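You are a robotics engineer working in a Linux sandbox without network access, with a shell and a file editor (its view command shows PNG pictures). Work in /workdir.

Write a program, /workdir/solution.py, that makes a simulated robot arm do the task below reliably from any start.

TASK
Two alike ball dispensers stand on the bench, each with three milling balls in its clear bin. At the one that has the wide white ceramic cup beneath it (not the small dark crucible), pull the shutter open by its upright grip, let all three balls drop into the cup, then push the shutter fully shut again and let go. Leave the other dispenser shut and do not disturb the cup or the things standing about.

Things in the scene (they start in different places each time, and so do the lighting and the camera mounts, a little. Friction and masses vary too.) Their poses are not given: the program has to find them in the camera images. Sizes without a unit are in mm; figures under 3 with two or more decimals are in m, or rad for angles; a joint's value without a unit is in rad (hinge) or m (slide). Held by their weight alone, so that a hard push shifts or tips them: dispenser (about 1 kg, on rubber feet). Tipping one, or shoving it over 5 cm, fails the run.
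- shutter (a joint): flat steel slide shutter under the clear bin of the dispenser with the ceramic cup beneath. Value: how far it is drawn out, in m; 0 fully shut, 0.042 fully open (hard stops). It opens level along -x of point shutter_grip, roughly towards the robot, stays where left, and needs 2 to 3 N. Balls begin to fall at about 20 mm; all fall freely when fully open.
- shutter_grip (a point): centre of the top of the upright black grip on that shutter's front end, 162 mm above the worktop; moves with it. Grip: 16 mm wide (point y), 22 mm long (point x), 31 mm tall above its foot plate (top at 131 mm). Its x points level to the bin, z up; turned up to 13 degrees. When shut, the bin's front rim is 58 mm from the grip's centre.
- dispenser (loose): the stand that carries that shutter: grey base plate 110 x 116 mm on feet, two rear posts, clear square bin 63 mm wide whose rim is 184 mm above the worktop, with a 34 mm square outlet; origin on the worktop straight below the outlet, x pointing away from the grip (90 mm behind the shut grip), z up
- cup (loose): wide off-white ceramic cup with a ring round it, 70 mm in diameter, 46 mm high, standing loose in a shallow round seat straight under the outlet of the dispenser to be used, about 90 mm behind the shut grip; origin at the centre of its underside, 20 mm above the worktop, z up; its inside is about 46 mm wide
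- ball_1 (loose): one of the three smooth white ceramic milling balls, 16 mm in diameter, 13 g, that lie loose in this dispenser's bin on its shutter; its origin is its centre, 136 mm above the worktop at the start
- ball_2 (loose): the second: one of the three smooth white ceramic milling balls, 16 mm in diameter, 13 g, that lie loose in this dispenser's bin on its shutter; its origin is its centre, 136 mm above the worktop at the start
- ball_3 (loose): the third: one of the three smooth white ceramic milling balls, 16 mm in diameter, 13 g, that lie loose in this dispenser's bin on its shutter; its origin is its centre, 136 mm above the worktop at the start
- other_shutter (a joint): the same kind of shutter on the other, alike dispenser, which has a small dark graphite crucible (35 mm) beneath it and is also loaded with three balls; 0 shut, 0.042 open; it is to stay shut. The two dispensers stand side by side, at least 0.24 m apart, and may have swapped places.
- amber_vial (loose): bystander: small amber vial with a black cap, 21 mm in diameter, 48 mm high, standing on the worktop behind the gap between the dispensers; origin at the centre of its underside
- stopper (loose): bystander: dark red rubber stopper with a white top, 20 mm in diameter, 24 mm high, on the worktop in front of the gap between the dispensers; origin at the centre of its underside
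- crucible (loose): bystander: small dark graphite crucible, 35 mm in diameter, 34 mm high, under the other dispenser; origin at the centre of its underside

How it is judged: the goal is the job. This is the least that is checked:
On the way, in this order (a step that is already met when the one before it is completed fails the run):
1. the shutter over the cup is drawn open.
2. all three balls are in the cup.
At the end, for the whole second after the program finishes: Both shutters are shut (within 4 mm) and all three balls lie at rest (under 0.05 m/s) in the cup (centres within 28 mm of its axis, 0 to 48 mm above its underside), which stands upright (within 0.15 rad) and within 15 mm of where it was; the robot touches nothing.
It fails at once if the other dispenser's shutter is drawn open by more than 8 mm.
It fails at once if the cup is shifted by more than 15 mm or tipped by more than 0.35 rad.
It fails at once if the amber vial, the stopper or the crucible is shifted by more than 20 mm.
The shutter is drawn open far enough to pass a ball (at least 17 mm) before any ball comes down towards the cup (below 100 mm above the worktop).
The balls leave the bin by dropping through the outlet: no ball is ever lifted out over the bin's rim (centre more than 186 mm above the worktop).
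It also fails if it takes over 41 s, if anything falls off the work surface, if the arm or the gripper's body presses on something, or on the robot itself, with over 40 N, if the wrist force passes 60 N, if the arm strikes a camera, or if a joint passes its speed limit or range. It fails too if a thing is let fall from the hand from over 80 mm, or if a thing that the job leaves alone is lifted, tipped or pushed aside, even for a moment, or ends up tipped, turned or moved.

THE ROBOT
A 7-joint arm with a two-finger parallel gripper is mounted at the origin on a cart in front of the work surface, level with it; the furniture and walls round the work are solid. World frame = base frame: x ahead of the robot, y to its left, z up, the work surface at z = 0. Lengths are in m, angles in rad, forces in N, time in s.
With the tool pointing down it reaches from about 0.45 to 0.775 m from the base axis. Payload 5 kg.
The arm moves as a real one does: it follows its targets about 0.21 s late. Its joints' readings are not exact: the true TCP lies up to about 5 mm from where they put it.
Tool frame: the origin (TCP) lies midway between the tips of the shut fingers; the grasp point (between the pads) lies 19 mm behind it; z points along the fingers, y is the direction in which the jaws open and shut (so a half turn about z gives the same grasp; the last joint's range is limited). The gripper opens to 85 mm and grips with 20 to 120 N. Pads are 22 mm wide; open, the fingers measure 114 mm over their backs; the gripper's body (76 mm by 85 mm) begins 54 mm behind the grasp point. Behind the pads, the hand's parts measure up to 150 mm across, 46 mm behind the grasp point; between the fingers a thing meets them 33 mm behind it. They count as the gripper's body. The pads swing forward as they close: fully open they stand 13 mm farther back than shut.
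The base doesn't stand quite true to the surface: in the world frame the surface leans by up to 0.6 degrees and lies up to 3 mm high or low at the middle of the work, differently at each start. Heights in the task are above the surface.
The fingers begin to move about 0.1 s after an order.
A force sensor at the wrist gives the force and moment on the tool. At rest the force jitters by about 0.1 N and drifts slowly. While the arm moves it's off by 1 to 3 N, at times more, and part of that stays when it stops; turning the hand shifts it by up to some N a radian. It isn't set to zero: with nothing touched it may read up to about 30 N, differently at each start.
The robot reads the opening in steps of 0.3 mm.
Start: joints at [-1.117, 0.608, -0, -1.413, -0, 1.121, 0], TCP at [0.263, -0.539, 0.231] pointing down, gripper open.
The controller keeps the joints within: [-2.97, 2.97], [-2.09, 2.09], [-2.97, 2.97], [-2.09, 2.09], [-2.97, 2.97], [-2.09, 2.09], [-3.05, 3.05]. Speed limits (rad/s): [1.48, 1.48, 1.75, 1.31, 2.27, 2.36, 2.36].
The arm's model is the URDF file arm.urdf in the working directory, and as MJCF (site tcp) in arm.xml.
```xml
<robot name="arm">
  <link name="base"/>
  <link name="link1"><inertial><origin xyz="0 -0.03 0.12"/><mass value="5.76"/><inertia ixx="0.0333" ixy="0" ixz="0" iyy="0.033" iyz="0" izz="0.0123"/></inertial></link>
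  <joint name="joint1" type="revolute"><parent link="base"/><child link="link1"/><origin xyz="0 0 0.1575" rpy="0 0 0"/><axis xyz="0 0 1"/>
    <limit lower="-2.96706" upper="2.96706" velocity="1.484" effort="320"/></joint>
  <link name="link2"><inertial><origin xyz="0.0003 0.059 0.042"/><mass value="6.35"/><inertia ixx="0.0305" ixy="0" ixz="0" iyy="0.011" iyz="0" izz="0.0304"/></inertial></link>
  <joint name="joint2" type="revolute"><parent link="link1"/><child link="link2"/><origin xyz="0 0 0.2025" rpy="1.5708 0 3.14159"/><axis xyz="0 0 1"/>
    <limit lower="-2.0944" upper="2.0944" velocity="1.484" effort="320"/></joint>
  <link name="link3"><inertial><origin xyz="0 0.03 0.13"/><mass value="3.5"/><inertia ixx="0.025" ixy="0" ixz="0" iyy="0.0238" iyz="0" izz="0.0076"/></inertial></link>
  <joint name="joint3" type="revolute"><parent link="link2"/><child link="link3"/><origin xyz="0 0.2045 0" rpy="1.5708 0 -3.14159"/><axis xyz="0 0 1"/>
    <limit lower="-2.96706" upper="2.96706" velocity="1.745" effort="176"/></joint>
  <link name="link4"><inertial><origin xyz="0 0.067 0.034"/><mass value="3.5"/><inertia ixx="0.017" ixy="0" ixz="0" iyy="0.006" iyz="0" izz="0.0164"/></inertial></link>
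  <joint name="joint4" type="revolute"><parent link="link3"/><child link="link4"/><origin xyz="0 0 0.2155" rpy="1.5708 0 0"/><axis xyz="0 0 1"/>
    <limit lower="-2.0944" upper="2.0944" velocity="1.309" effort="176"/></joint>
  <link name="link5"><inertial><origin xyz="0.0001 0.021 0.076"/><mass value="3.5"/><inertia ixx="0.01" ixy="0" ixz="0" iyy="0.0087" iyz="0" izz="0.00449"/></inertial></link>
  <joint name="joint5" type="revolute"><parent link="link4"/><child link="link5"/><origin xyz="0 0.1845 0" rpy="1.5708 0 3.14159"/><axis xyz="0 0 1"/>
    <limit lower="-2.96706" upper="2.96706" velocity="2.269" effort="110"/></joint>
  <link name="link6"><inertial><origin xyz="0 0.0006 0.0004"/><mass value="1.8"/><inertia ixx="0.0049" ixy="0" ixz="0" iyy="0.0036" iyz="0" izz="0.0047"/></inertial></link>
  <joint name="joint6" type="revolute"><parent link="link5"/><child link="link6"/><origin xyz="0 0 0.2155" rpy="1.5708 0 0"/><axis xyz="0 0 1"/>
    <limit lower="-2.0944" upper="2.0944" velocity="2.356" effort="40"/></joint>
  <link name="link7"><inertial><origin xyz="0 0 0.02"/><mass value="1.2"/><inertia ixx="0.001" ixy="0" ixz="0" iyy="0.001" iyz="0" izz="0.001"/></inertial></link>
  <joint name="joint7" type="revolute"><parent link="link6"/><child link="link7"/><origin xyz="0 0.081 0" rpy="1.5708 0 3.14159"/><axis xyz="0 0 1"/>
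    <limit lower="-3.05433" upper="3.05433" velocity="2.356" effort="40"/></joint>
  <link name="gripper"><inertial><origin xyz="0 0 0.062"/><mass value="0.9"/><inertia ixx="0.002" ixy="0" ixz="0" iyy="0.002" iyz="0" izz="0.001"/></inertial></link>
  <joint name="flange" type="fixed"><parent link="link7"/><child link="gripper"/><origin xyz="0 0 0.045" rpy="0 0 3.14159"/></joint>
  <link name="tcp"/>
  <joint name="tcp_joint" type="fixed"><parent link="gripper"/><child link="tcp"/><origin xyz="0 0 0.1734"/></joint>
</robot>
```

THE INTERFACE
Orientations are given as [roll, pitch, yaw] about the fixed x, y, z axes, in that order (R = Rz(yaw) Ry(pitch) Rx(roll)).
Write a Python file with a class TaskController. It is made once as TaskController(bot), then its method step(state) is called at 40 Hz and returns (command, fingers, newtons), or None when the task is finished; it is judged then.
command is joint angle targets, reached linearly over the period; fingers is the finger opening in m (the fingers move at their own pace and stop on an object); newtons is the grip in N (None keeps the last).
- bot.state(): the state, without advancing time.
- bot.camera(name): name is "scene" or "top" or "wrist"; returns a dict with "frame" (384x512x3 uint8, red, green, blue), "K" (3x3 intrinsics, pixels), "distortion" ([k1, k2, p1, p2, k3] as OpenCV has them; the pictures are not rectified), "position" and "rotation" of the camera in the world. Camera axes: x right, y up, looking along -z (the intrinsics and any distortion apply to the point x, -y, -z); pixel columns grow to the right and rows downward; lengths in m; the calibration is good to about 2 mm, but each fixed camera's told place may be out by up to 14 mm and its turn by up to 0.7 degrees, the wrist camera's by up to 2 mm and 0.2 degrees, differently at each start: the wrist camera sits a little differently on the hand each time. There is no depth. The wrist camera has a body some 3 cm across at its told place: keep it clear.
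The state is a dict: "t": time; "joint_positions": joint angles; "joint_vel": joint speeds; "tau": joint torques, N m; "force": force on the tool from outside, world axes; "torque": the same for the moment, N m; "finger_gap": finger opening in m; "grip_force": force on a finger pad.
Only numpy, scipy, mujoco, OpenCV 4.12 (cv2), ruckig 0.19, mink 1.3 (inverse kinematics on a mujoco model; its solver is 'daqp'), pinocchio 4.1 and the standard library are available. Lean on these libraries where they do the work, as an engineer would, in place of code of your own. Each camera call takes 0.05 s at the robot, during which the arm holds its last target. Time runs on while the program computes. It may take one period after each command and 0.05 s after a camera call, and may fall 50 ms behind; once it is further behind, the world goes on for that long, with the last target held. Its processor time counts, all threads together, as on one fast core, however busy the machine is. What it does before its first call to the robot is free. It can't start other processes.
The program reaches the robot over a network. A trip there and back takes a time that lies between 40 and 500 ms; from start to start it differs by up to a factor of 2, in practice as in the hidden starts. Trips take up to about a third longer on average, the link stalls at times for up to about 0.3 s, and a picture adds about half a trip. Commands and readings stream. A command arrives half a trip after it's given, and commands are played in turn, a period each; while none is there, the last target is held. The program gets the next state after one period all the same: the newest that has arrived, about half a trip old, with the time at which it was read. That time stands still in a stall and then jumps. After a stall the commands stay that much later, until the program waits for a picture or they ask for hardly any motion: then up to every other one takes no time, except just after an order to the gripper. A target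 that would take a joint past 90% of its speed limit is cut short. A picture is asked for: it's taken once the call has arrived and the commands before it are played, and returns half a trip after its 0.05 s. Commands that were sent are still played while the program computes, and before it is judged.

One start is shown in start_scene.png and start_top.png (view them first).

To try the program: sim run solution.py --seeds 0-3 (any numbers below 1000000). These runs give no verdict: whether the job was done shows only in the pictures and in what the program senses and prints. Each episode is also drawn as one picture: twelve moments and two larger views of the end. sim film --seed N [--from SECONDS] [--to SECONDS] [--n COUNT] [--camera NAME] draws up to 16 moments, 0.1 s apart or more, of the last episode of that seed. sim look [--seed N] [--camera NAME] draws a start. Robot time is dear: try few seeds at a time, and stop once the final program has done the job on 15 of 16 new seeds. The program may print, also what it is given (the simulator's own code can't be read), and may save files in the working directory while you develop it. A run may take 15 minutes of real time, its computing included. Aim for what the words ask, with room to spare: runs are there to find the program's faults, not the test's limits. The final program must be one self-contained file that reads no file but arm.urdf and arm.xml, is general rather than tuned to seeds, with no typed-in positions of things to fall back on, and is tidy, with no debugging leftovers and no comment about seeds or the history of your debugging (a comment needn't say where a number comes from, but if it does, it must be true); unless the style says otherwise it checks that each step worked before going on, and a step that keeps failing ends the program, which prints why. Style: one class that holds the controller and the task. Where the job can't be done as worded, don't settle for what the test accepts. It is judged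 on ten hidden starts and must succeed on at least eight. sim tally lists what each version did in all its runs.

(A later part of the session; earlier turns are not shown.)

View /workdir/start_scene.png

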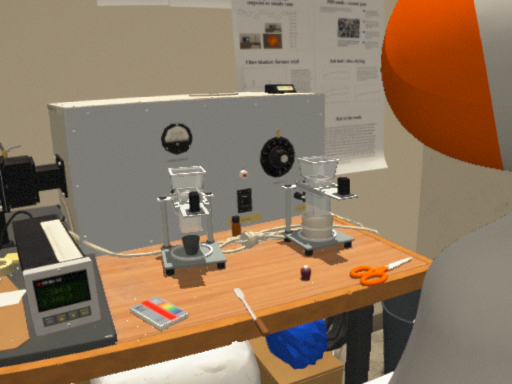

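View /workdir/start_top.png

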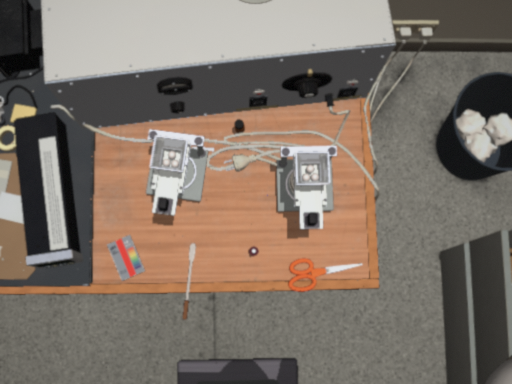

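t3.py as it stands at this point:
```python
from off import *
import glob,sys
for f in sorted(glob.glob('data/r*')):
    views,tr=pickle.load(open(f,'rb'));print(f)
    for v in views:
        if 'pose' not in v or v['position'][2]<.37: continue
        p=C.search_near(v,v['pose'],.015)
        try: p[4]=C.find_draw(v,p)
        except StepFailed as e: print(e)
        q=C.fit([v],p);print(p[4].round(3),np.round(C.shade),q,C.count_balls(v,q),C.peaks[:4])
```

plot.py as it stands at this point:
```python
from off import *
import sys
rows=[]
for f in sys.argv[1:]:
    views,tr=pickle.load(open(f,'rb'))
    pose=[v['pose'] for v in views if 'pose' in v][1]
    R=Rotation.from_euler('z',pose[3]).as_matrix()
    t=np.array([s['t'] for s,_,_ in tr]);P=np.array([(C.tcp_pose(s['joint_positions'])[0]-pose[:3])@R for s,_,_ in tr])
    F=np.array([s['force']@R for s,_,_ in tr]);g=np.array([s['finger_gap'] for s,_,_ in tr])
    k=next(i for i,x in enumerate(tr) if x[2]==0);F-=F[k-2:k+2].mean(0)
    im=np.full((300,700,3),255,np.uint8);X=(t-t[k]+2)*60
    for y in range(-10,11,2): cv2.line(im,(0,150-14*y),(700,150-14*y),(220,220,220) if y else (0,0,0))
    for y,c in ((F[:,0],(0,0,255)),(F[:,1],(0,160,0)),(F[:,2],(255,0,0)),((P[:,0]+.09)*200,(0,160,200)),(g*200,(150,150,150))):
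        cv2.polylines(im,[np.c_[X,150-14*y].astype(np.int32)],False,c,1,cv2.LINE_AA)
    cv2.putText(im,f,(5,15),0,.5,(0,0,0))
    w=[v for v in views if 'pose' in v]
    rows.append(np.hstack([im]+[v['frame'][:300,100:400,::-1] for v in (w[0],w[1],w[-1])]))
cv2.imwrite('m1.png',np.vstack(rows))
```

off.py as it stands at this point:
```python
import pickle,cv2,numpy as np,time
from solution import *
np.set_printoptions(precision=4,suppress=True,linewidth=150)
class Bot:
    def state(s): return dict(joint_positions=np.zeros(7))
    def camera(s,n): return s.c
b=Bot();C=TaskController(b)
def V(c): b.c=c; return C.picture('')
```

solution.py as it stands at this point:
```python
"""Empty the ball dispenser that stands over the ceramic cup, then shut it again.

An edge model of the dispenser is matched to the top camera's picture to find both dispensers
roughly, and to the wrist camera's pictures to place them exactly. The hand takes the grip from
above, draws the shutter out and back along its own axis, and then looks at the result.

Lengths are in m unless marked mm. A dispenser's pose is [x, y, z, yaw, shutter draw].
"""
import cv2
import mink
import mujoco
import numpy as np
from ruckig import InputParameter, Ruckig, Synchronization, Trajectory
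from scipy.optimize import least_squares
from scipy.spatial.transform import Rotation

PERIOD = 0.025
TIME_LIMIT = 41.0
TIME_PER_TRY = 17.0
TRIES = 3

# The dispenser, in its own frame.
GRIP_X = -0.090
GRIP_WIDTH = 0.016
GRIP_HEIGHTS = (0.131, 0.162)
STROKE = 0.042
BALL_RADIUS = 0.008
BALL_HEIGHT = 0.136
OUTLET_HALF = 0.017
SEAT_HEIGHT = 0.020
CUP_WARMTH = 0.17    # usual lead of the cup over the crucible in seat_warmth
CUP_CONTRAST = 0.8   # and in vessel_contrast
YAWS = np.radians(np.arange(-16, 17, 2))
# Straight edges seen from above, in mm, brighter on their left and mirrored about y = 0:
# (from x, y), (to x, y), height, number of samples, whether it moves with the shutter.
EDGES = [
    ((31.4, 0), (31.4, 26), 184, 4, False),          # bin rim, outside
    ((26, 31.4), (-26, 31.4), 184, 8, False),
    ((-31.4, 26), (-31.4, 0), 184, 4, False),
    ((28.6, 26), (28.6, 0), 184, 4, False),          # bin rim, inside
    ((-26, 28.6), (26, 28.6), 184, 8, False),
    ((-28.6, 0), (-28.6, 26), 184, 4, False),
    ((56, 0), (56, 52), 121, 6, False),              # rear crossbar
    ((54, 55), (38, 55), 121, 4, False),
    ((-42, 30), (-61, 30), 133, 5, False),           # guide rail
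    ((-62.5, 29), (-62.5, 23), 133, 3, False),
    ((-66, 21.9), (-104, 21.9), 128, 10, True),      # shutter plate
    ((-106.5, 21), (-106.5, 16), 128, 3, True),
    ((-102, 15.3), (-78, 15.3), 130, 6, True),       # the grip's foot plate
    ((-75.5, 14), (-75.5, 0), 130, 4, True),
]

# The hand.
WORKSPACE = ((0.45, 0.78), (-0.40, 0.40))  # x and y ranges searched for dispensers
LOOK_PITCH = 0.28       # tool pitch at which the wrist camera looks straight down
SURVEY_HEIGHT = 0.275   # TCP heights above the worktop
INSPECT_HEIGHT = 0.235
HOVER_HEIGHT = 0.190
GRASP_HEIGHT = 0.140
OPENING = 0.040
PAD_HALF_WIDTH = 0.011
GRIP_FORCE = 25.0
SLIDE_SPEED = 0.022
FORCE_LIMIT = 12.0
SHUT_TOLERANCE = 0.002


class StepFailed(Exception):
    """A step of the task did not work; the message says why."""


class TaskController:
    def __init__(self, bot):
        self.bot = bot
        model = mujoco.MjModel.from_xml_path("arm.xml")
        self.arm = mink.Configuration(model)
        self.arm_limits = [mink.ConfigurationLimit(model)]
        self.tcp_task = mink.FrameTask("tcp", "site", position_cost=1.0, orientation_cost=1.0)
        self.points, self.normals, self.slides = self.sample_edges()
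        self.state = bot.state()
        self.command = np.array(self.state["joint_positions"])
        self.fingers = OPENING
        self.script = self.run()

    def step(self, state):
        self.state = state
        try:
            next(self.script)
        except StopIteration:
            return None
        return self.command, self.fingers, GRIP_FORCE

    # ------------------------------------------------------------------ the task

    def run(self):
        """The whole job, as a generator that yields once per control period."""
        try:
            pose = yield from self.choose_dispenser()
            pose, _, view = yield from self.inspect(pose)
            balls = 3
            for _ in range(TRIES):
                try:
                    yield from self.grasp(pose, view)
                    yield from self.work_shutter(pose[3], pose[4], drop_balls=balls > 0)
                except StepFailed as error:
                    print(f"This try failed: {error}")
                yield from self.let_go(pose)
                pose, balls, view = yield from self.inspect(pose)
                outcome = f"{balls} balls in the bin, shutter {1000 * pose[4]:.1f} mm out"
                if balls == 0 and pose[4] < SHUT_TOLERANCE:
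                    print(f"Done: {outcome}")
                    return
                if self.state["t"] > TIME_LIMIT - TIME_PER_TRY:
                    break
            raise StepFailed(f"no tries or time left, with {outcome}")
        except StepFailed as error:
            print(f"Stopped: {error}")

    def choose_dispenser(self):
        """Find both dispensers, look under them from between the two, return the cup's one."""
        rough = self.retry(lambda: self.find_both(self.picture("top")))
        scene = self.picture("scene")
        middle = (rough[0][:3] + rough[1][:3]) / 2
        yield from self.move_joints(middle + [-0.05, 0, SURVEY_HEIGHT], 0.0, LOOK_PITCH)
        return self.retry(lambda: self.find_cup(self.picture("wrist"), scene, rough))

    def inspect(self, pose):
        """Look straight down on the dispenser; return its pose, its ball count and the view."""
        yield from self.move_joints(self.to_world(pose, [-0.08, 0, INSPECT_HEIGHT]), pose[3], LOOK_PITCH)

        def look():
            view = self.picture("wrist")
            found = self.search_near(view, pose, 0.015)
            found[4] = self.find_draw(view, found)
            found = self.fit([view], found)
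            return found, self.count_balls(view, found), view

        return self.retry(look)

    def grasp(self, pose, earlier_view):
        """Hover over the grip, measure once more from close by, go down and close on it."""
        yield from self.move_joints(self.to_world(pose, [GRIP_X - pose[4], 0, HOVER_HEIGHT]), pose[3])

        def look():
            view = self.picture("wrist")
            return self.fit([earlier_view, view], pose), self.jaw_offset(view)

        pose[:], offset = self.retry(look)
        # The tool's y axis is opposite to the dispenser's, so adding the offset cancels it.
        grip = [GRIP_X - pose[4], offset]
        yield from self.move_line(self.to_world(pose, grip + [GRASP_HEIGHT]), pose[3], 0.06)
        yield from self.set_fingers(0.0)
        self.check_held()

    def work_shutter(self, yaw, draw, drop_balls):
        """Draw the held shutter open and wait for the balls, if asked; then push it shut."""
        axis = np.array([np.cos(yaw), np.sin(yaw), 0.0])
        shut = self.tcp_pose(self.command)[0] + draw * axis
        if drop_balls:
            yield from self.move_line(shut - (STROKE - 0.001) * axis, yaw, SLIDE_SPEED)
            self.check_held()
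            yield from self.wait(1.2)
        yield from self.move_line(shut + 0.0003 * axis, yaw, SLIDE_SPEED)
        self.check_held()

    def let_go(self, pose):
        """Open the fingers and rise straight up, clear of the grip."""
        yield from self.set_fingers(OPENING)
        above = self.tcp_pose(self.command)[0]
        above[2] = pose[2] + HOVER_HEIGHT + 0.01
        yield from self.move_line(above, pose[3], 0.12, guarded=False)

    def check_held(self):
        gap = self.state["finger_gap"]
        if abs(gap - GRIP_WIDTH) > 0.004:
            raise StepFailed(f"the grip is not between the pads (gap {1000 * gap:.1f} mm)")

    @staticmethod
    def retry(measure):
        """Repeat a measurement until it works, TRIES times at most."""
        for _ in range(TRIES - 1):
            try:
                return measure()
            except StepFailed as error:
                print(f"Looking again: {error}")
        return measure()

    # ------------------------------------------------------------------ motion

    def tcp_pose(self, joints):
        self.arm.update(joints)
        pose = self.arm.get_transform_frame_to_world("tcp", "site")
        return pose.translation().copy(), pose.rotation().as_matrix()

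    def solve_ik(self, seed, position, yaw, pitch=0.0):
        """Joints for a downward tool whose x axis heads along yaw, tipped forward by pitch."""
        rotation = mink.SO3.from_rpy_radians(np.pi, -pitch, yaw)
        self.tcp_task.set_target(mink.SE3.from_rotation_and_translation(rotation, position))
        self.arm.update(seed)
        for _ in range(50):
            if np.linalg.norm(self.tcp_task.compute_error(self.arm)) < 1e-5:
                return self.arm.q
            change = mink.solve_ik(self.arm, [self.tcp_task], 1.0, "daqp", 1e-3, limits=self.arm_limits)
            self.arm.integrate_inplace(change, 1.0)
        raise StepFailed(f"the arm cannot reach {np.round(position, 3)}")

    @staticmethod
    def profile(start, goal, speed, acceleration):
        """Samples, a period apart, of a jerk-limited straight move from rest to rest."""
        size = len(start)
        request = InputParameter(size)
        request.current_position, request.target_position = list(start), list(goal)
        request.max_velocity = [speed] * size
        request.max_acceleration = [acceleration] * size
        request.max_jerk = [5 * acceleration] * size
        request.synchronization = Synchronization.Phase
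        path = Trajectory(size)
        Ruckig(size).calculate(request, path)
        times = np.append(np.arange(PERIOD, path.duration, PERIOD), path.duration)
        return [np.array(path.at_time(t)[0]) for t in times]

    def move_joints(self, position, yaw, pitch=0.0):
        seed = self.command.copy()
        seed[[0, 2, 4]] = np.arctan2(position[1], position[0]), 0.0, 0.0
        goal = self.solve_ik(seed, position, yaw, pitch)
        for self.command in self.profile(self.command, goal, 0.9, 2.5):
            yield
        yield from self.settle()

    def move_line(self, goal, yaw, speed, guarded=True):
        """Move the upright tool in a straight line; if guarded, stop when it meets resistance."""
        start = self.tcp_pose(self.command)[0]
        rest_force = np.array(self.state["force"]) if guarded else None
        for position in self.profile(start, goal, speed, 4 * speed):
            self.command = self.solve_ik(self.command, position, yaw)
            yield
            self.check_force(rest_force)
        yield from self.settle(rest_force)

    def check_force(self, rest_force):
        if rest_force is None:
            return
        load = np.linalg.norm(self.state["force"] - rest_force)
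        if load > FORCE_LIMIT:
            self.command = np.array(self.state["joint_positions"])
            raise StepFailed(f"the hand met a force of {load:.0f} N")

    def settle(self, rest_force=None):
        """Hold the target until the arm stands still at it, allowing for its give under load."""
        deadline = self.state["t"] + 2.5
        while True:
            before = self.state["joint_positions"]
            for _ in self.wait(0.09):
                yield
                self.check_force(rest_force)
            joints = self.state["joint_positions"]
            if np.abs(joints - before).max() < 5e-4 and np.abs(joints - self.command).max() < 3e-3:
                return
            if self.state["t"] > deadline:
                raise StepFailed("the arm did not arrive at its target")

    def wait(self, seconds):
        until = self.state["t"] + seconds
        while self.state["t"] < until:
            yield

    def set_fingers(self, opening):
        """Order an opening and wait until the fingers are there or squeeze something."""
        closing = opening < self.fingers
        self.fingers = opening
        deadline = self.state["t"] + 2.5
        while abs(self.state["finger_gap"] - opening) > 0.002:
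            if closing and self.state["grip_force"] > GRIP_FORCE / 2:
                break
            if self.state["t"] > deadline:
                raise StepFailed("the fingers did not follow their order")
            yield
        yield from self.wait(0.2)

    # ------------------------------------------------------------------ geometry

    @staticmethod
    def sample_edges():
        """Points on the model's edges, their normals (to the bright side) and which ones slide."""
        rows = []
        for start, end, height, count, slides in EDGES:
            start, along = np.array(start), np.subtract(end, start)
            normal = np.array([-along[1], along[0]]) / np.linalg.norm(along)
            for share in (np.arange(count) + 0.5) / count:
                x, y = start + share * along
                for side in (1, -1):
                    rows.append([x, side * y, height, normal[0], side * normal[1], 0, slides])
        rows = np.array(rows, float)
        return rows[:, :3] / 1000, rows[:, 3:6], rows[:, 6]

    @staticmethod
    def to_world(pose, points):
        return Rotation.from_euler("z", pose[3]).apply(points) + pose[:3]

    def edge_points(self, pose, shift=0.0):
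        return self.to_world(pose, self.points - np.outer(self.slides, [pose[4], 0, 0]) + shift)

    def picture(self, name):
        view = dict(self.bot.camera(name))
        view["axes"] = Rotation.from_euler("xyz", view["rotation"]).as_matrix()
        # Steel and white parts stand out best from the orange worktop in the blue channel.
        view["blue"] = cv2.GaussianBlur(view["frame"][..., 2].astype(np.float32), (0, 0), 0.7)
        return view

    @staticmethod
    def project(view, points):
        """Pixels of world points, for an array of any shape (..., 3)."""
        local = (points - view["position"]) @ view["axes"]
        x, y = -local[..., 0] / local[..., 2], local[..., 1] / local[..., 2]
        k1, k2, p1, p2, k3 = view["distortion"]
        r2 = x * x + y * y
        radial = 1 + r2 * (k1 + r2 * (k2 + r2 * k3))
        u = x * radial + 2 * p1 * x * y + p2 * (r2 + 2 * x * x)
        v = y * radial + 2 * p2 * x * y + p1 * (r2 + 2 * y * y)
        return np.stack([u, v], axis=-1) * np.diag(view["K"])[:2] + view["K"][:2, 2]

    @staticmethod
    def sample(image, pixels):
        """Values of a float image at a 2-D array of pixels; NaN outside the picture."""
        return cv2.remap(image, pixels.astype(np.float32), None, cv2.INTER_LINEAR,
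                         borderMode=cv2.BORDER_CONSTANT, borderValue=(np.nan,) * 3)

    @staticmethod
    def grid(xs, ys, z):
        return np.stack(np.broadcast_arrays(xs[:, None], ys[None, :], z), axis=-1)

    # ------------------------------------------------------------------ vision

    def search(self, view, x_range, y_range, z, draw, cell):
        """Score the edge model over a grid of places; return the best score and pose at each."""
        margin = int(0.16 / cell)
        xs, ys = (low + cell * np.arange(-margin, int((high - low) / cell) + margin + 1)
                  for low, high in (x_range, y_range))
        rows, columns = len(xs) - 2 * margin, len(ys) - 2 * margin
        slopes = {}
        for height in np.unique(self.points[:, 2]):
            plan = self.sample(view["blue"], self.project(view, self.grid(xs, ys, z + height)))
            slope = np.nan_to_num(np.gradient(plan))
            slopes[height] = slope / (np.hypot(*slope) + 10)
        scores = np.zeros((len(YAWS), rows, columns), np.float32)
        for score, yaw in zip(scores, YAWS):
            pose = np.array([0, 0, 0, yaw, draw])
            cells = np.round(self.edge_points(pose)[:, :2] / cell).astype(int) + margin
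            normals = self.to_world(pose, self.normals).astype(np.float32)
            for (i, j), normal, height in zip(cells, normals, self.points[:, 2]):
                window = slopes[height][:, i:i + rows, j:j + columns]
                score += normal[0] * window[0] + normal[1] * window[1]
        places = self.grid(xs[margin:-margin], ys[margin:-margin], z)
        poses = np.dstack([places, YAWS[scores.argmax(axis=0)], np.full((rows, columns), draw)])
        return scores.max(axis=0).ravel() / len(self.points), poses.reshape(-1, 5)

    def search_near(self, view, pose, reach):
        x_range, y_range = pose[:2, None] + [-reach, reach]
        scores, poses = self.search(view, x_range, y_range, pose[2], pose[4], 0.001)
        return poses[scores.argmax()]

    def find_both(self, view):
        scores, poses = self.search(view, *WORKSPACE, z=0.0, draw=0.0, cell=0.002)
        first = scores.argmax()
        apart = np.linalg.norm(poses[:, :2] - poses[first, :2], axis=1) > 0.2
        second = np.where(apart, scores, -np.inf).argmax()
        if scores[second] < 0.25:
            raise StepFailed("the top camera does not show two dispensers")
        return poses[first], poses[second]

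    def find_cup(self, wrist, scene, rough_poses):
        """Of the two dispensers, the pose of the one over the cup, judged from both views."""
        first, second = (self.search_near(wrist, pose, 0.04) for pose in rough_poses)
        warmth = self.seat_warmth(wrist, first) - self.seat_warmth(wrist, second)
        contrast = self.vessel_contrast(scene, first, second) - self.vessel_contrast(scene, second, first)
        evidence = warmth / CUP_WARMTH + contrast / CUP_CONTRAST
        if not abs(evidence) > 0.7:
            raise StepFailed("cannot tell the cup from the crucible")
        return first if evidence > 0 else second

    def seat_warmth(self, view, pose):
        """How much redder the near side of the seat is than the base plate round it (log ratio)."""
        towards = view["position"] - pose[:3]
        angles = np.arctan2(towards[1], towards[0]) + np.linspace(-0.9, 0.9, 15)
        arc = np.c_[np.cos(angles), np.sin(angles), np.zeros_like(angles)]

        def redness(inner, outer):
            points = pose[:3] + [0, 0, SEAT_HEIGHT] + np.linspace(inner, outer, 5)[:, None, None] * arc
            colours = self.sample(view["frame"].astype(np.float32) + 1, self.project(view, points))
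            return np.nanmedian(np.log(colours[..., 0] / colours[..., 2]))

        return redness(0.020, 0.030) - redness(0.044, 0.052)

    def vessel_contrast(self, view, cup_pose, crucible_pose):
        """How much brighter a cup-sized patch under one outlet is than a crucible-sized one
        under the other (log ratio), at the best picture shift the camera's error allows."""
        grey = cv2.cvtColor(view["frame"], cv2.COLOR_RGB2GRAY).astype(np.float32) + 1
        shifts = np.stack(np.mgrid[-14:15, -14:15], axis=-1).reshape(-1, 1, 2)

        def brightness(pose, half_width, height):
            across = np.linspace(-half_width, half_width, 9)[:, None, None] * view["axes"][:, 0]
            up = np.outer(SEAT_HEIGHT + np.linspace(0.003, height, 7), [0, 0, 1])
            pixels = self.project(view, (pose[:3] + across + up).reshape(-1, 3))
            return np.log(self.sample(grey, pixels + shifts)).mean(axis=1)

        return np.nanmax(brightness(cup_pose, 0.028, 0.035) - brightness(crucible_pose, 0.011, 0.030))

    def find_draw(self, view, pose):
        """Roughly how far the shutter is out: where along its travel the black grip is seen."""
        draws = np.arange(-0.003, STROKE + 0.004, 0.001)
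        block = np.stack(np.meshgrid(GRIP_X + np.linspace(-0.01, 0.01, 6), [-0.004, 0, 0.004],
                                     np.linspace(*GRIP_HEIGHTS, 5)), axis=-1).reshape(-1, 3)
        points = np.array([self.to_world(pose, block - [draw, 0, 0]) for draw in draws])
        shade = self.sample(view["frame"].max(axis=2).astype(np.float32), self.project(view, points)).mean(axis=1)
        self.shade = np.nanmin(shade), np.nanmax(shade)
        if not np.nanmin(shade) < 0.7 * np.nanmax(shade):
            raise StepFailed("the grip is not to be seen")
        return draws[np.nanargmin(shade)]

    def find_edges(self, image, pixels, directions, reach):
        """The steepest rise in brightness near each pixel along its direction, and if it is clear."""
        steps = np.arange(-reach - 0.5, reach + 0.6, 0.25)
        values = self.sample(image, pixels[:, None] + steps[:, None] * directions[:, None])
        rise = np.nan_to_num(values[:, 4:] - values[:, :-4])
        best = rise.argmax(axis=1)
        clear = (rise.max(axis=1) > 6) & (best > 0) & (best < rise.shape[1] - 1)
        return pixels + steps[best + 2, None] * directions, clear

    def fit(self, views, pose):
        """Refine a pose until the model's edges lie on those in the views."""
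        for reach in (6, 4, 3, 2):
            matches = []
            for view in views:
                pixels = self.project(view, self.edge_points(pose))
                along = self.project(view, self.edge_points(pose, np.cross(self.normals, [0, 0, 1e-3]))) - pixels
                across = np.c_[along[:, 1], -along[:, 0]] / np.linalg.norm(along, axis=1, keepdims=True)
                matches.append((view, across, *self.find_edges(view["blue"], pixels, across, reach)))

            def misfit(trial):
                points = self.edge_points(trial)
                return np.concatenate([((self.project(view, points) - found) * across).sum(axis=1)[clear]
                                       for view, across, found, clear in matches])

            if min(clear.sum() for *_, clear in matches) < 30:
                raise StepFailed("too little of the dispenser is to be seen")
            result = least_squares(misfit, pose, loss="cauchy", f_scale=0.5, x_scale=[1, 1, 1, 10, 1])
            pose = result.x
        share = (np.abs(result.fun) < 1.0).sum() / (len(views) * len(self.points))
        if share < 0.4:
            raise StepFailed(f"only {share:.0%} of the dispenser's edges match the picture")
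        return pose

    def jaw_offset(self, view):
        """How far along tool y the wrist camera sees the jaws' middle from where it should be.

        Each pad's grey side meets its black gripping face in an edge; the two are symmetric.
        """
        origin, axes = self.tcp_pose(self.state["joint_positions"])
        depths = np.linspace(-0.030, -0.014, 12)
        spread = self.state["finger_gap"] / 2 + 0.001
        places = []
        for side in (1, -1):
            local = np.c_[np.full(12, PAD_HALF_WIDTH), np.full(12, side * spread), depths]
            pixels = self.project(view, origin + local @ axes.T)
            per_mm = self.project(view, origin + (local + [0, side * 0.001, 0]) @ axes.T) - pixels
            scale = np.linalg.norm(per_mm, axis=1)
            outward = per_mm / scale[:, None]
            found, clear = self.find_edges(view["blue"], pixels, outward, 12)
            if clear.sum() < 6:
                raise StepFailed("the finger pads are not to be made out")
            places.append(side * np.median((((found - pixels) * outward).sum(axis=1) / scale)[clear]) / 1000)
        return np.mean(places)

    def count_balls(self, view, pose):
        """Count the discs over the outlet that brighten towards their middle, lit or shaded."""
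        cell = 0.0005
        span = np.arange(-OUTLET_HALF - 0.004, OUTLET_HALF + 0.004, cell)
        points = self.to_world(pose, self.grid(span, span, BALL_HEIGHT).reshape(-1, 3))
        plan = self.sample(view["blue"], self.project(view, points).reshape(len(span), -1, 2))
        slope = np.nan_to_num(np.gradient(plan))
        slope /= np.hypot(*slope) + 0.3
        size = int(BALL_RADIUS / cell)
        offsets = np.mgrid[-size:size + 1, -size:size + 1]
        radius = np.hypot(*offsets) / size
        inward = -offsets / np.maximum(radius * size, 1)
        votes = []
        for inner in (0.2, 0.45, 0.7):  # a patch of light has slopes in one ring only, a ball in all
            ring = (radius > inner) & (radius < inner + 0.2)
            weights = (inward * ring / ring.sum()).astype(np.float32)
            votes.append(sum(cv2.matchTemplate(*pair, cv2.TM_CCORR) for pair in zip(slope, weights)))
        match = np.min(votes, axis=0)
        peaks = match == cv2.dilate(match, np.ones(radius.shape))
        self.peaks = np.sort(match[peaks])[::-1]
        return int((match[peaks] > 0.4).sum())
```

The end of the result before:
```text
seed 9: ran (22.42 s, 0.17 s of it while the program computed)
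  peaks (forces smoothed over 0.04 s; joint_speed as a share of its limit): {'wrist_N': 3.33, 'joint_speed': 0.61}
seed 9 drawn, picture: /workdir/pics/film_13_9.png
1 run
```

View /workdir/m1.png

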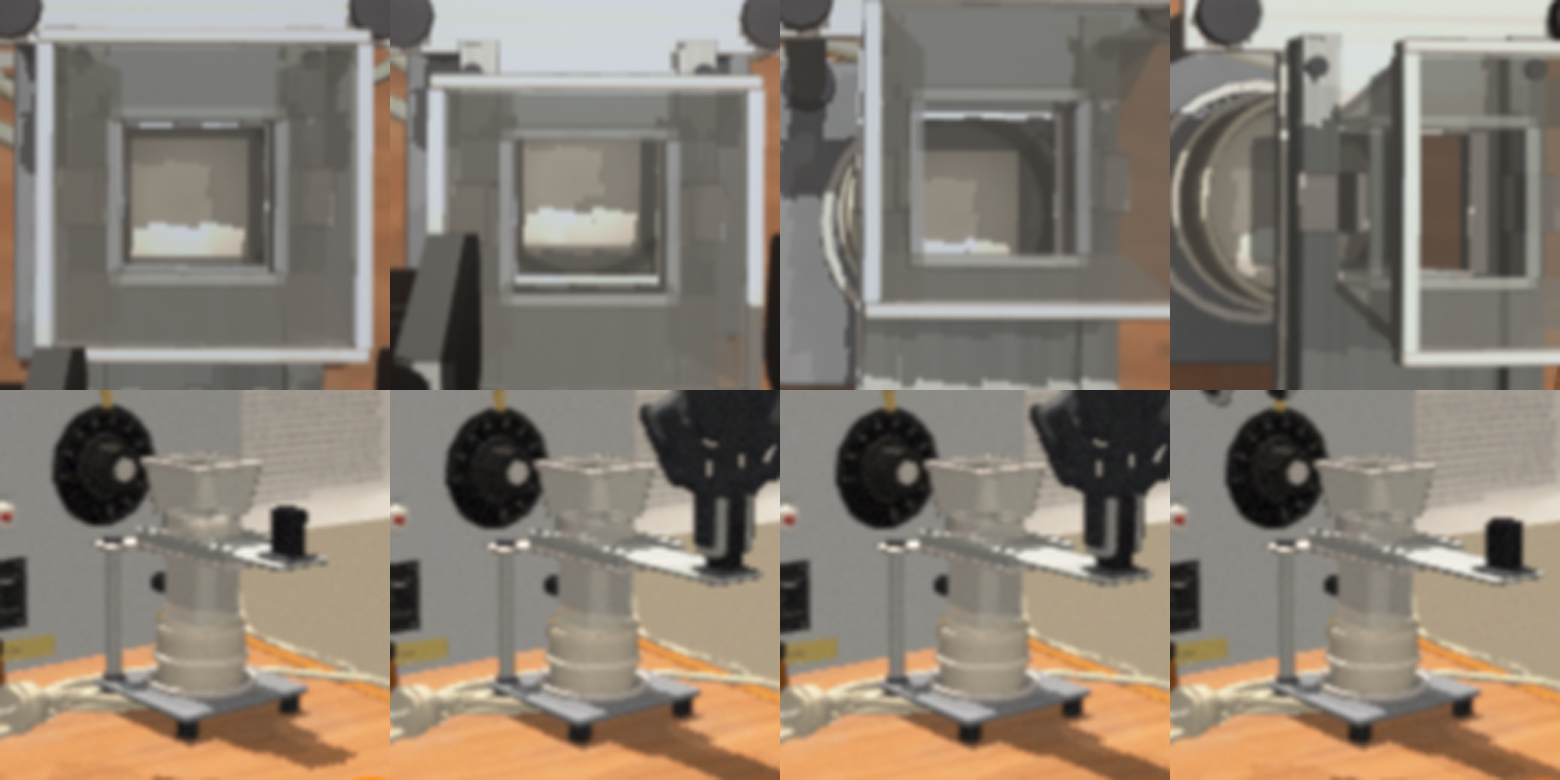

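```bash
cd /workdir; python3 - <<'E'
s=open('solution.py').read()
s=s.replace('''        for inner in (0.2, 0.45, 0.7):  # a patch of light has slopes in one ring only, a ball in all
            ring = (radius > inner) & (radius < inner + 0.2)
            weights = (inward * ring / ring.sum()).astype(np.float32)
            votes.append(sum(cv2.matchTemplate(*pair, cv2.TM_CCORR) for pair in zip(slope, weights)))
''','''        # Unlike a patch of light, a ball has inward slopes in every ring and along both axes.
        for inner in (0.2, 0.45, 0.7):
            ring = (radius > inner) & (radius < inner + 0.2)
            weights = (2 * inward * ring / ring.sum()).astype(np.float32)
            votes += [cv2.matchTemplate(*pair, cv2.TM_CCORR) for pair in zip(slope, weights)]
''')
open('solution.py','w').write(s)
E
cat solution.py dbg_tail.py > dbg.py; sim run dbg.py --seeds 3-8 | grep -v drawn; python3 t3.py; python3 plot.py $(ls data/r* | tail -6); sim tally
```

View /workdir/m1.png

```text
seed 3: ran (20.75 s, 0.34 s of it while the program computed)
  peaks (forces smoothed over 0.04 s; joint_speed as a share of its limit): {'wrist_N': 20.16, 'joint_speed': 0.6}
  printed:
    t=4.9 fit [ 0.5606 -0.1772  0.0007  0.0283 -0.0008]
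    balls 3
    t=6.5 fit [ 0.5611 -0.1775 -0.0009  0.0264 -0.0006]
    jaw 0.54
    t=9.1 held 0.01548 28.29664707183838
    t=11.8 held 0.01548 27.09324359893799
    This try failed: the hand met a force of 12 N
    t=19.1 fit [ 0.5584 -0.1765 -0.0004  0.0263 -0.0006]
    balls 0
    Done: 0 balls in the bin, shutter -0.6 mm out
seed 4: ran (20.63 s, 0.32 s of it while the program computed)
  peaks (forces smoothed over 0.04 s; joint_speed as a share of its limit): {'wrist_N': 5.75, 'joint_speed': 0.6}
  printed:
    t=5.1 fit [ 0.5609 -0.1522  0.0037  0.1004 -0.0004]
    balls 3
    t=6.7 fit [ 0.5609 -0.1523  0.0037  0.1008 -0.0001]
    jaw 0.52
    t=9.1 held 0.01548 28.175199329853058
    t=11.7 held 0.01548 27.917177081108093
    t=15.6 held 0.01548 28.39387357234955
    t=19.1 fit [ 0.5611 -0.1518  0.0041  0.0978 -0.0003]
    balls 0
    Done: 0 balls in the bin, shutter -0.3 mm out
seed 5: ran (35.18 s, 0.37 s of it while the program computed)
  peaks (forces smoothed over 0.04 s; joint_speed as a share of its limit): {'wrist_N': 6.47, 'joint_speed': 0.6}
  printed:
    t=4.9 fit [ 0.5613 -0.1817 -0.0004 -0.1075 -0.0005]
    balls 3
    t=6.5 fit [ 0.5616 -0.1818 -0.0011 -0.1068 -0.0003]
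    jaw 1.13
    t=9.0 held 0.01548 27.677687108516693
    t=11.8 held 0.01548 26.860705018043518
    t=15.7 held 0.01548 27.80861645936966
    t=19.2 fit [ 0.5616 -0.1812 -0.0013 -0.1143 -0.0004]
    balls 1
    t=20.9 fit [ 0.5616 -0.1814 -0.0009 -0.1129 -0.0003]
    jaw 1.13
    t=23.3 held 0.01548 28.0095773935318
    t=26.1 held 0.01548 27.226799726486206
    t=30.1 held 0.01548 28.09040665626526
    t=33.6 fit [ 0.5614 -0.1809 -0.0004 -0.1168 -0.0007]
    balls 0
    Done: 0 balls in the bin, shutter -0.7 mm out
seed 6: ran (20.41 s, 0.26 s of it while the program computed)
  peaks (forces smoothed over 0.04 s; joint_speed as a share of its limit): {'wrist_N': 6.58, 'joint_speed': 0.6}
  printed:
    t=4.6 fit [ 0.5985 -0.1594  0.0049 -0.2238 -0.    ]
    balls 3
    t=6.2 fit [ 0.5985 -0.1594  0.0049 -0.2239 -0.0002]
    jaw 1.02
    t=8.6 held 0.01548 28.036388754844666
    t=11.3 held 0.01548 27.81642884016037
    t=15.3 held 0.01548 28.235632181167603
    t=18.9 fit [ 0.5987 -0.159   0.0053 -0.2274  0.0002]
    balls 0
    Done: 0 balls in the bin, shutter 0.2 mm out
seed 7: ran (35.57 s, 0.29 s of it while the program computed)
  peaks (forces smoothed over 0.04 s; joint_speed as a share of its limit): {'wrist_N': 6.99, 'joint_speed': 0.6}
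  printed:
    t=4.8 fit [ 0.5734 -0.1557  0.0029 -0.1289 -0.0007]
    balls 3
    t=6.5 fit [ 0.5738 -0.1558  0.0021 -0.1305 -0.0003]
    jaw -0.15
    t=9.0 held 0.01548 27.63160675764084
    t=11.7 held 0.01548 26.59693032503128
    t=15.6 held 0.01548 27.854720950126648
    t=19.3 fit [ 0.5734 -0.1553  0.0031 -0.1346 -0.0005]
    balls 2
    t=21.0 fit [ 0.5737 -0.1555  0.0024 -0.1362 -0.0002]
    jaw -0.14
    t=23.6 held 0.01548 27.869987189769745
    t=26.4 held 0.01548 26.841415464878082
    t=30.3 held 0.01548 28.017545342445374
    t=34.0 fit [ 0.5732 -0.155   0.0035 -0.1403 -0.0011]
    balls 2
    Stopped: no tries or time left, with 2 balls in the bin, shutter -1.1 mm out
seed 8: ran (36.53 s, 0.33 s of it while the program computed)
  peaks (forces smoothed over 0.04 s; joint_speed as a share of its limit): {'wrist_N': 7.79, 'joint_speed': 0.61}
  printed:
    t=5.0 fit [ 0.5749  0.1416  0.002   0.1203 -0.0003]
    balls 3
    t=6.7 fit [ 0.5752  0.1416  0.0017  0.1208 -0.0001]
    jaw -0.33
    t=9.3 held 0.01548 27.69948720932007
    t=12.2 held 0.01548 27.172711193561554
    t=16.2 held 0.01548 27.93518364429474
    t=19.9 fit [ 0.5748  0.1415  0.0022  0.1192 -0.0003]
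    balls 1
    t=21.8 fit [ 0.5751  0.1415  0.0015  0.1186 -0.    ]
    jaw -0.34
    t=24.4 held 0.01548 27.905046343803406
    t=27.3 held 0.01548 27.367028295993805
    t=31.3 held 0.01548 28.296722173690796
    t=34.9 fit [ 0.5747  0.1416  0.002   0.1183 -0.0002]
    balls 1
    Stopped: no tries or time left, with 1 balls in the bin, shutter -0.2 mm out
6 run
data/r009.pkl
-0.001 [ 25. 166.] [ 0.5693  0.1049  0.002  -0.1934 -0.0005] 2 [0.8918 0.8349 0.2724]
0.0 [ 26. 167.] [ 0.5691  0.1051  0.0014 -0.1981 -0.0001] 0 [ 0.2622  0.2361  0.0385 -0.0021]
data/r010.pkl
-0.001 [ 18. 192.] [ 0.5759 -0.1757  0.0024  0.1926 -0.0003] 3 [0.9    0.8952 0.8776]
0.039 [16. 96.] [ 0.5759 -0.1754  0.003   0.1903  0.0404] 1 [0.4019]
0.039 [20. 98.] [ 0.576  -0.1754  0.0021  0.1904  0.0407] 0 [0.3963]
data/r011.pkl
-0.001 [16. 95.] [ 0.5608 -0.1773  0.0005  0.0277 -0.0006] 3 [0.8615 0.8608 0.7298 0.115 ]
0.0 [16. 94.] [ 0.56   -0.1765  0.0001  0.0263  0.0009] 0 [0.1596 0.1411 0.0152 0.0092]
data/r012.pkl
0.0 [ 32. 108.] [ 0.5609 -0.1522  0.0037  0.1003 -0.0004] 3 [0.8421 0.8347 0.7965]
0.0 [ 32. 109.] [ 0.5611 -0.1518  0.0041  0.0976 -0.0003] 0 [0.2942 0.2887 0.2709 0.2137]
data/r013.pkl
0.0 [ 22. 104.] [ 0.5985 -0.1594  0.0049 -0.2236 -0.    ] 3 [0.7354 0.6978 0.6636]
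0.0 [ 22. 106.] [ 0.5987 -0.159   0.0053 -0.2275  0.0002] 0 [0.3395 0.2298 0.2243 0.0333]
data/r014.pkl
-0.001 [ 19. 221.] [ 0.5613 -0.1817 -0.0004 -0.1071 -0.0005] 3 [0.8347 0.822  0.8195 0.1891]
0.0 [ 19. 222.] [ 0.5616 -0.1812 -0.0013 -0.114  -0.0004] 1 [0.4306 0.3089 0.2047 0.1699]
-0.001 [ 18. 222.] [ 0.5615 -0.1808 -0.0006 -0.117  -0.0006] 0 [0.3237 0.3012 0.2228 0.1234]
data/r015.pkl
-0.001 [14. 81.] [ 0.5733 -0.1557  0.0029 -0.129  -0.0008] 3 [0.8797 0.8312 0.8164]
0.0 [14. 81.] [ 0.5734 -0.1554  0.003  -0.1346 -0.0005] 2 [0.5112 0.4365 0.3302 0.2575]
-0.001 [14. 80.] [ 0.5732 -0.155   0.0035 -0.1401 -0.0011] 2 [0.4986 0.4611 0.2598 0.2272]
data/r016.pkl
-0.001 [ 12. 183.] [ 0.5749  0.1416  0.002   0.1202 -0.0003] 3 [0.8656 0.8484 0.6816]
-0.001 [ 12. 194.] [ 0.5748  0.1415  0.0021  0.1194 -0.0003] 1 [0.4259 0.298  0.2923 0.2696]
-0.001 [ 13. 193.] [ 0.5747  0.1416  0.0021  0.1183 -0.0003] 1 [0.4139 0.2868 0.2621 0.2456]
version 1, probe.py: 1 runs, on seeds 0; peak wrist force 0 N, highest fall 0 mm, largest shift of a thing to be left alone 0 mm
version 2, probe2.py: 1 runs, on seeds 1; peak wrist force 2 N, highest fall 0 mm, largest shift of a thing to be left alone 0 mm
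version 3, survey.py: 8 runs, on seeds 2-9; peak wrist force 5 N, highest fall 0 mm, largest shift of a thing to be left alone 0 mm
version 4, dbg.py: 2 runs, on seeds 1-2; peak wrist force 7 N, highest fall 81 mm, largest shift of a thing to be left alone 1 mm
version 5, exp.py: 1 runs, on seeds 9; peak wrist force 3 N, highest fall 73 mm, largest shift of a thing to be left alone 1 mm
version 6, dbg.py: 6 runs, on seeds 3-8; peak wrist force 20 N, highest fall 77 mm, largest shift of a thing to be left alone 2 mm
The program as it stands hasn't run.
```

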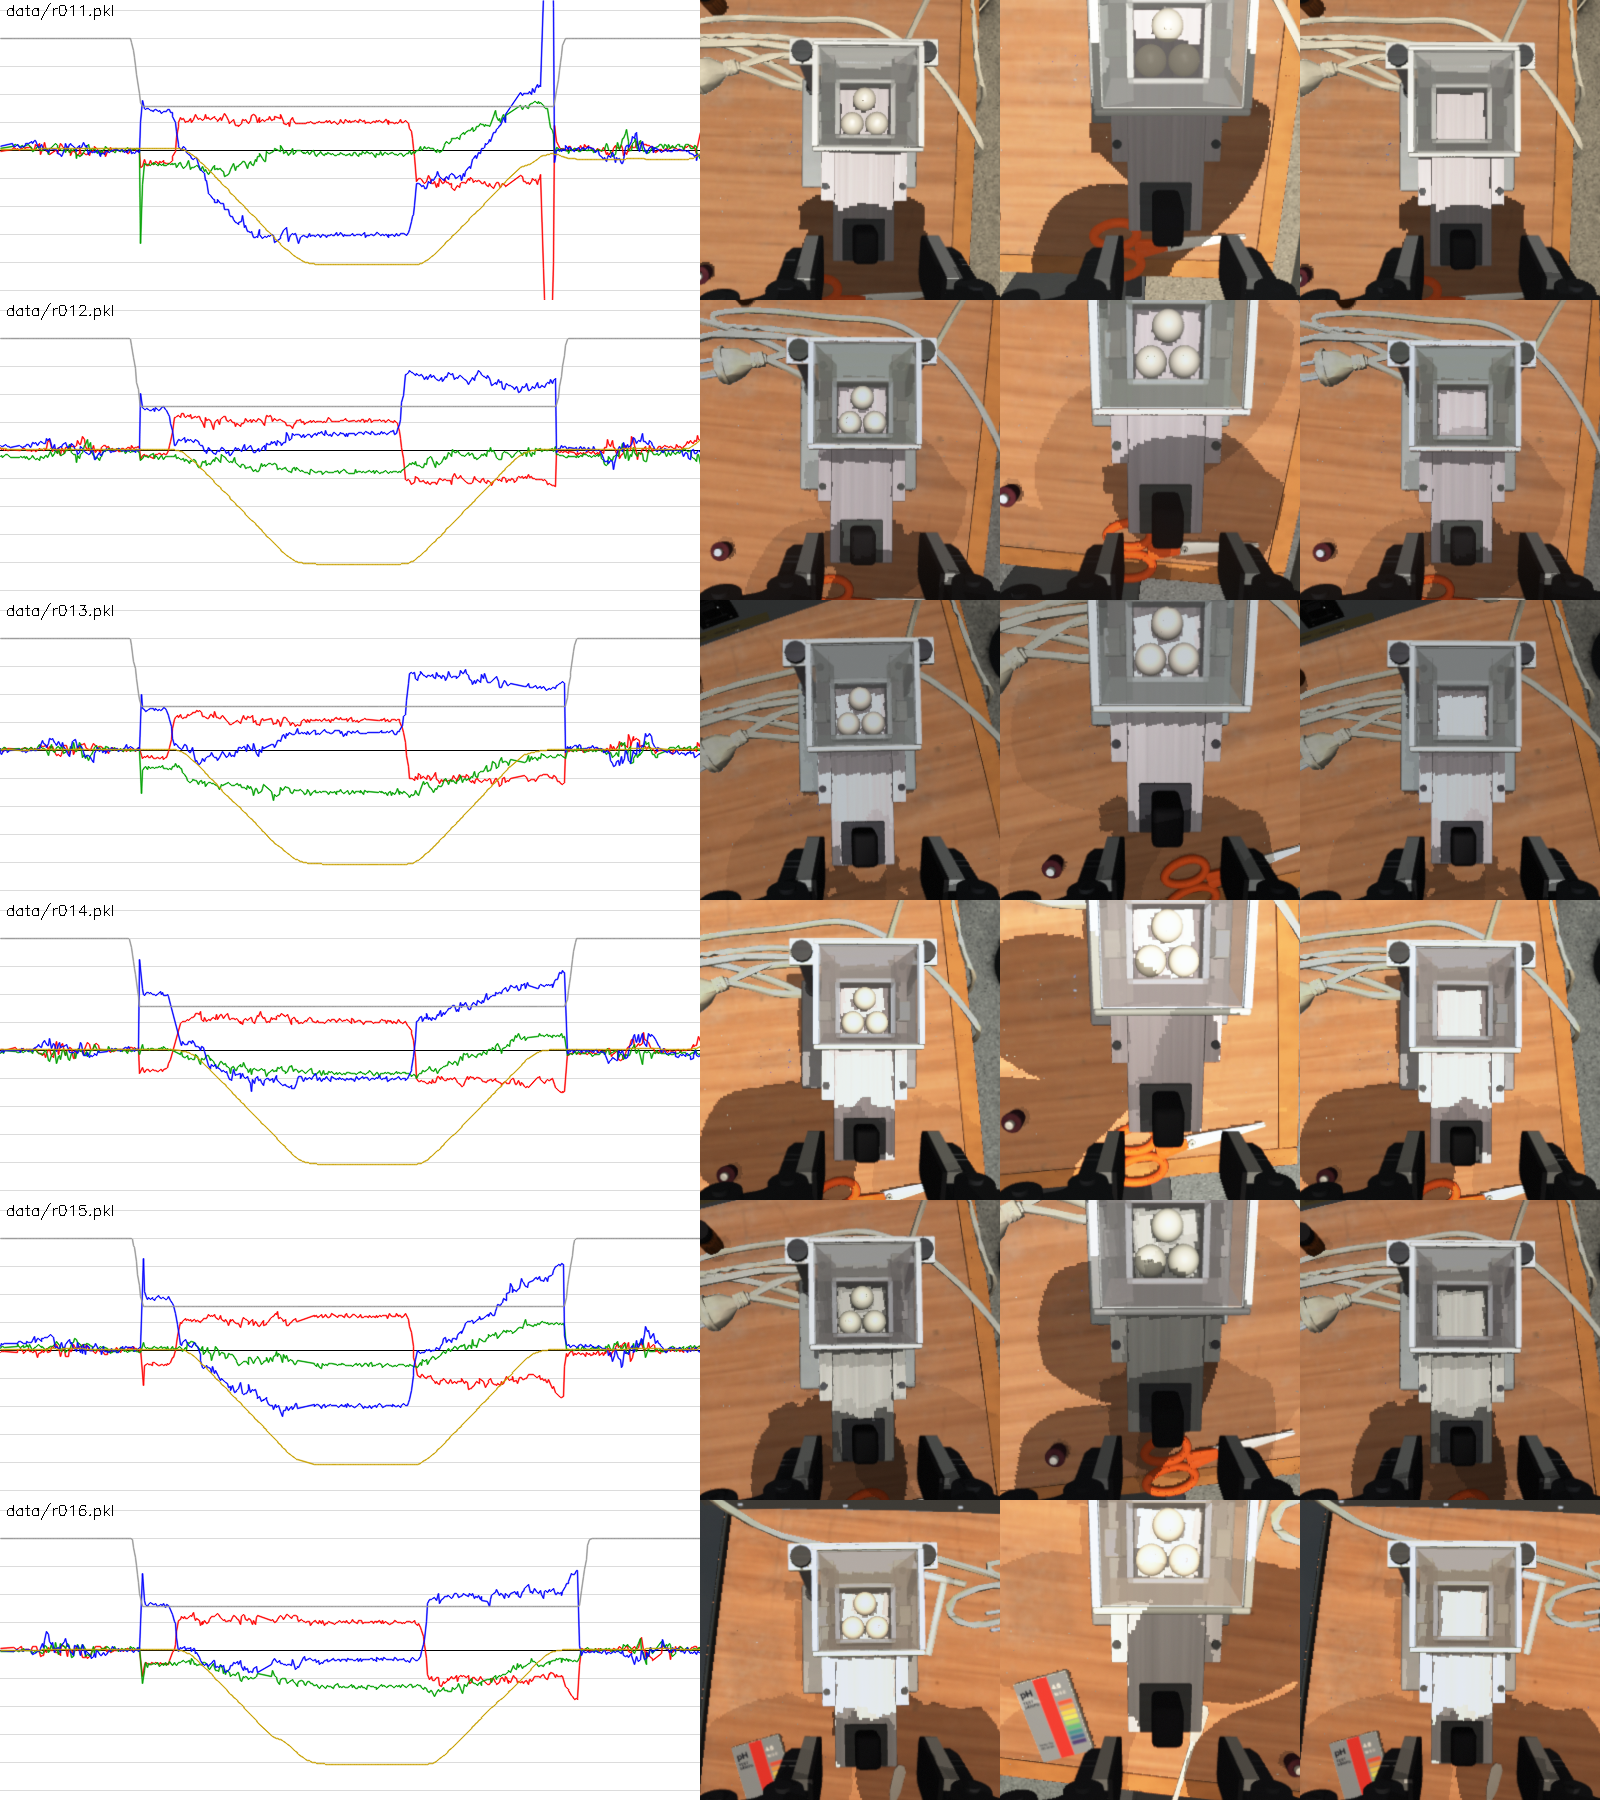

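```bash
cd /workdir; cat > t4.py <<'E'
from off import *
import glob,sys
def plan_of(view,pose,img):
    cell=.0005;span = np.arange(-OUTLET_HALF - 0.003, OUTLET_HALF + 0.003, cell)
    points = C.to_world(pose, C.grid(span, span, BALL_HEIGHT).reshape(-1, 3))
    return C.sample(img, C.project(view, points).reshape(len(span), -1, 2))
def pk(m,n=27): 
    m=np.nan_to_num(m,posinf=0);return np.sort(m[m==cv2.dilate(m,np.ones((n,n)))])[::-1][:3].round(2)
for f in sorted(glob.glob('data/r*')):
    views,tr=pickle.load(open(f,'rb'));k=0
    for v in views:
        if 'pose' not in v or v['position'][2]<.37: continue
        plan=plan_of(v,v['pose'],v['blue']);size=16
        off=np.mgrid[-size:size+1,-size:size+1];radius=np.hypot(*off)/size
        dome=np.sqrt(np.clip(1-radius**2,0,1)).astype(np.float32)
        a=cv2.matchTemplate(plan,dome,cv2.TM_CCOEFF_NORMED,mask=(radius<.85).astype(np.float32))
        sl=np.array(np.gradient(np.log(plan)));mag=np.hypot(*sl);ang=np.arctan2(sl[1],sl[0]);inw=np.arctan2(-off[1],-off[0]);ring=(radius>.25)&(radius<.85)
        W=np.lib.stride_tricks.sliding_window_view
        b=((np.cos(W(ang,radius.shape)-inw)>.92)&(W(mag,radius.shape)>.002)&ring).sum((2,3))/ring.sum()
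        print(f[-8:-4],'FULL ' if k==0 else 'empty',pk(a),pk(b));k+=1
views,tr=pickle.load(open('data/r011.pkl','rb'));ims=[]
for v in [v for v in views if 'pose' in v]:
    im=cv2.resize(v['frame'][:330,170:350,::-1],None,fx=3,fy=3,interpolation=cv2.INTER_CUBIC)
    for u in (C.project(v,C.edge_points(v['pose']))-[170,0])*3+1: cv2.circle(im,tuple(np.round(u).astype(int)),2,(0,0,255),-1)
    ims.append(im)
cv2.imwrite('m1.png',np.hstack(ims))
E
python3 t4.py
```

View /workdir/m1.png

```text
r009 FULL  [0.97 0.87 0.71] [0.98 0.91 0.76]
r009 empty [0.59 0.54 0.39] [0.41 0.35 0.28]
r010 FULL  [0.98 0.97 0.96] [1.   1.   0.99]
r010 empty [0.67 0.49 0.37] [0.49 0.23]
r010 empty [0.67 0.51] [0.46 0.22 0.22]
r011 FULL  [0.98 0.98 0.97] [1.   0.99 0.99]
r011 empty [0.55 0.5  0.48] [0.31 0.31 0.3 ]
r012 FULL  [0.99 0.99 0.98] [1.   1.   0.93]
r012 empty [0.59 0.57 0.52] [0.4  0.37 0.32]
r013 FULL  [0.98 0.97 0.97] [0.99 0.96 0.96]
r013 empty [0.55 0.52 0.5 ] [0.34 0.3  0.28]
r014 FULL  [0.98 0.97 0.97] [1.   0.99 0.99]
r014 empty [0.54 0.53 0.52] [0.33 0.32 0.31]
r014 empty [0.56 0.54 0.49] [0.34 0.34 0.32]
r015 FULL  [0.99 0.99 0.98] [0.99 0.97 0.96]
r015 empty [0.6  0.57 0.55] [0.41 0.4  0.36]
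r015 empty [0.59 0.54 0.52] [0.44 0.37 0.37]
r016 FULL  [0.99 0.98 0.97] [1. 1. 1.]
r016 empty [0.61 0.56 0.53] [0.34 0.3  0.3 ]
r016 empty [0.62 0.55 0.53] [0.36 0.31 0.29]
```

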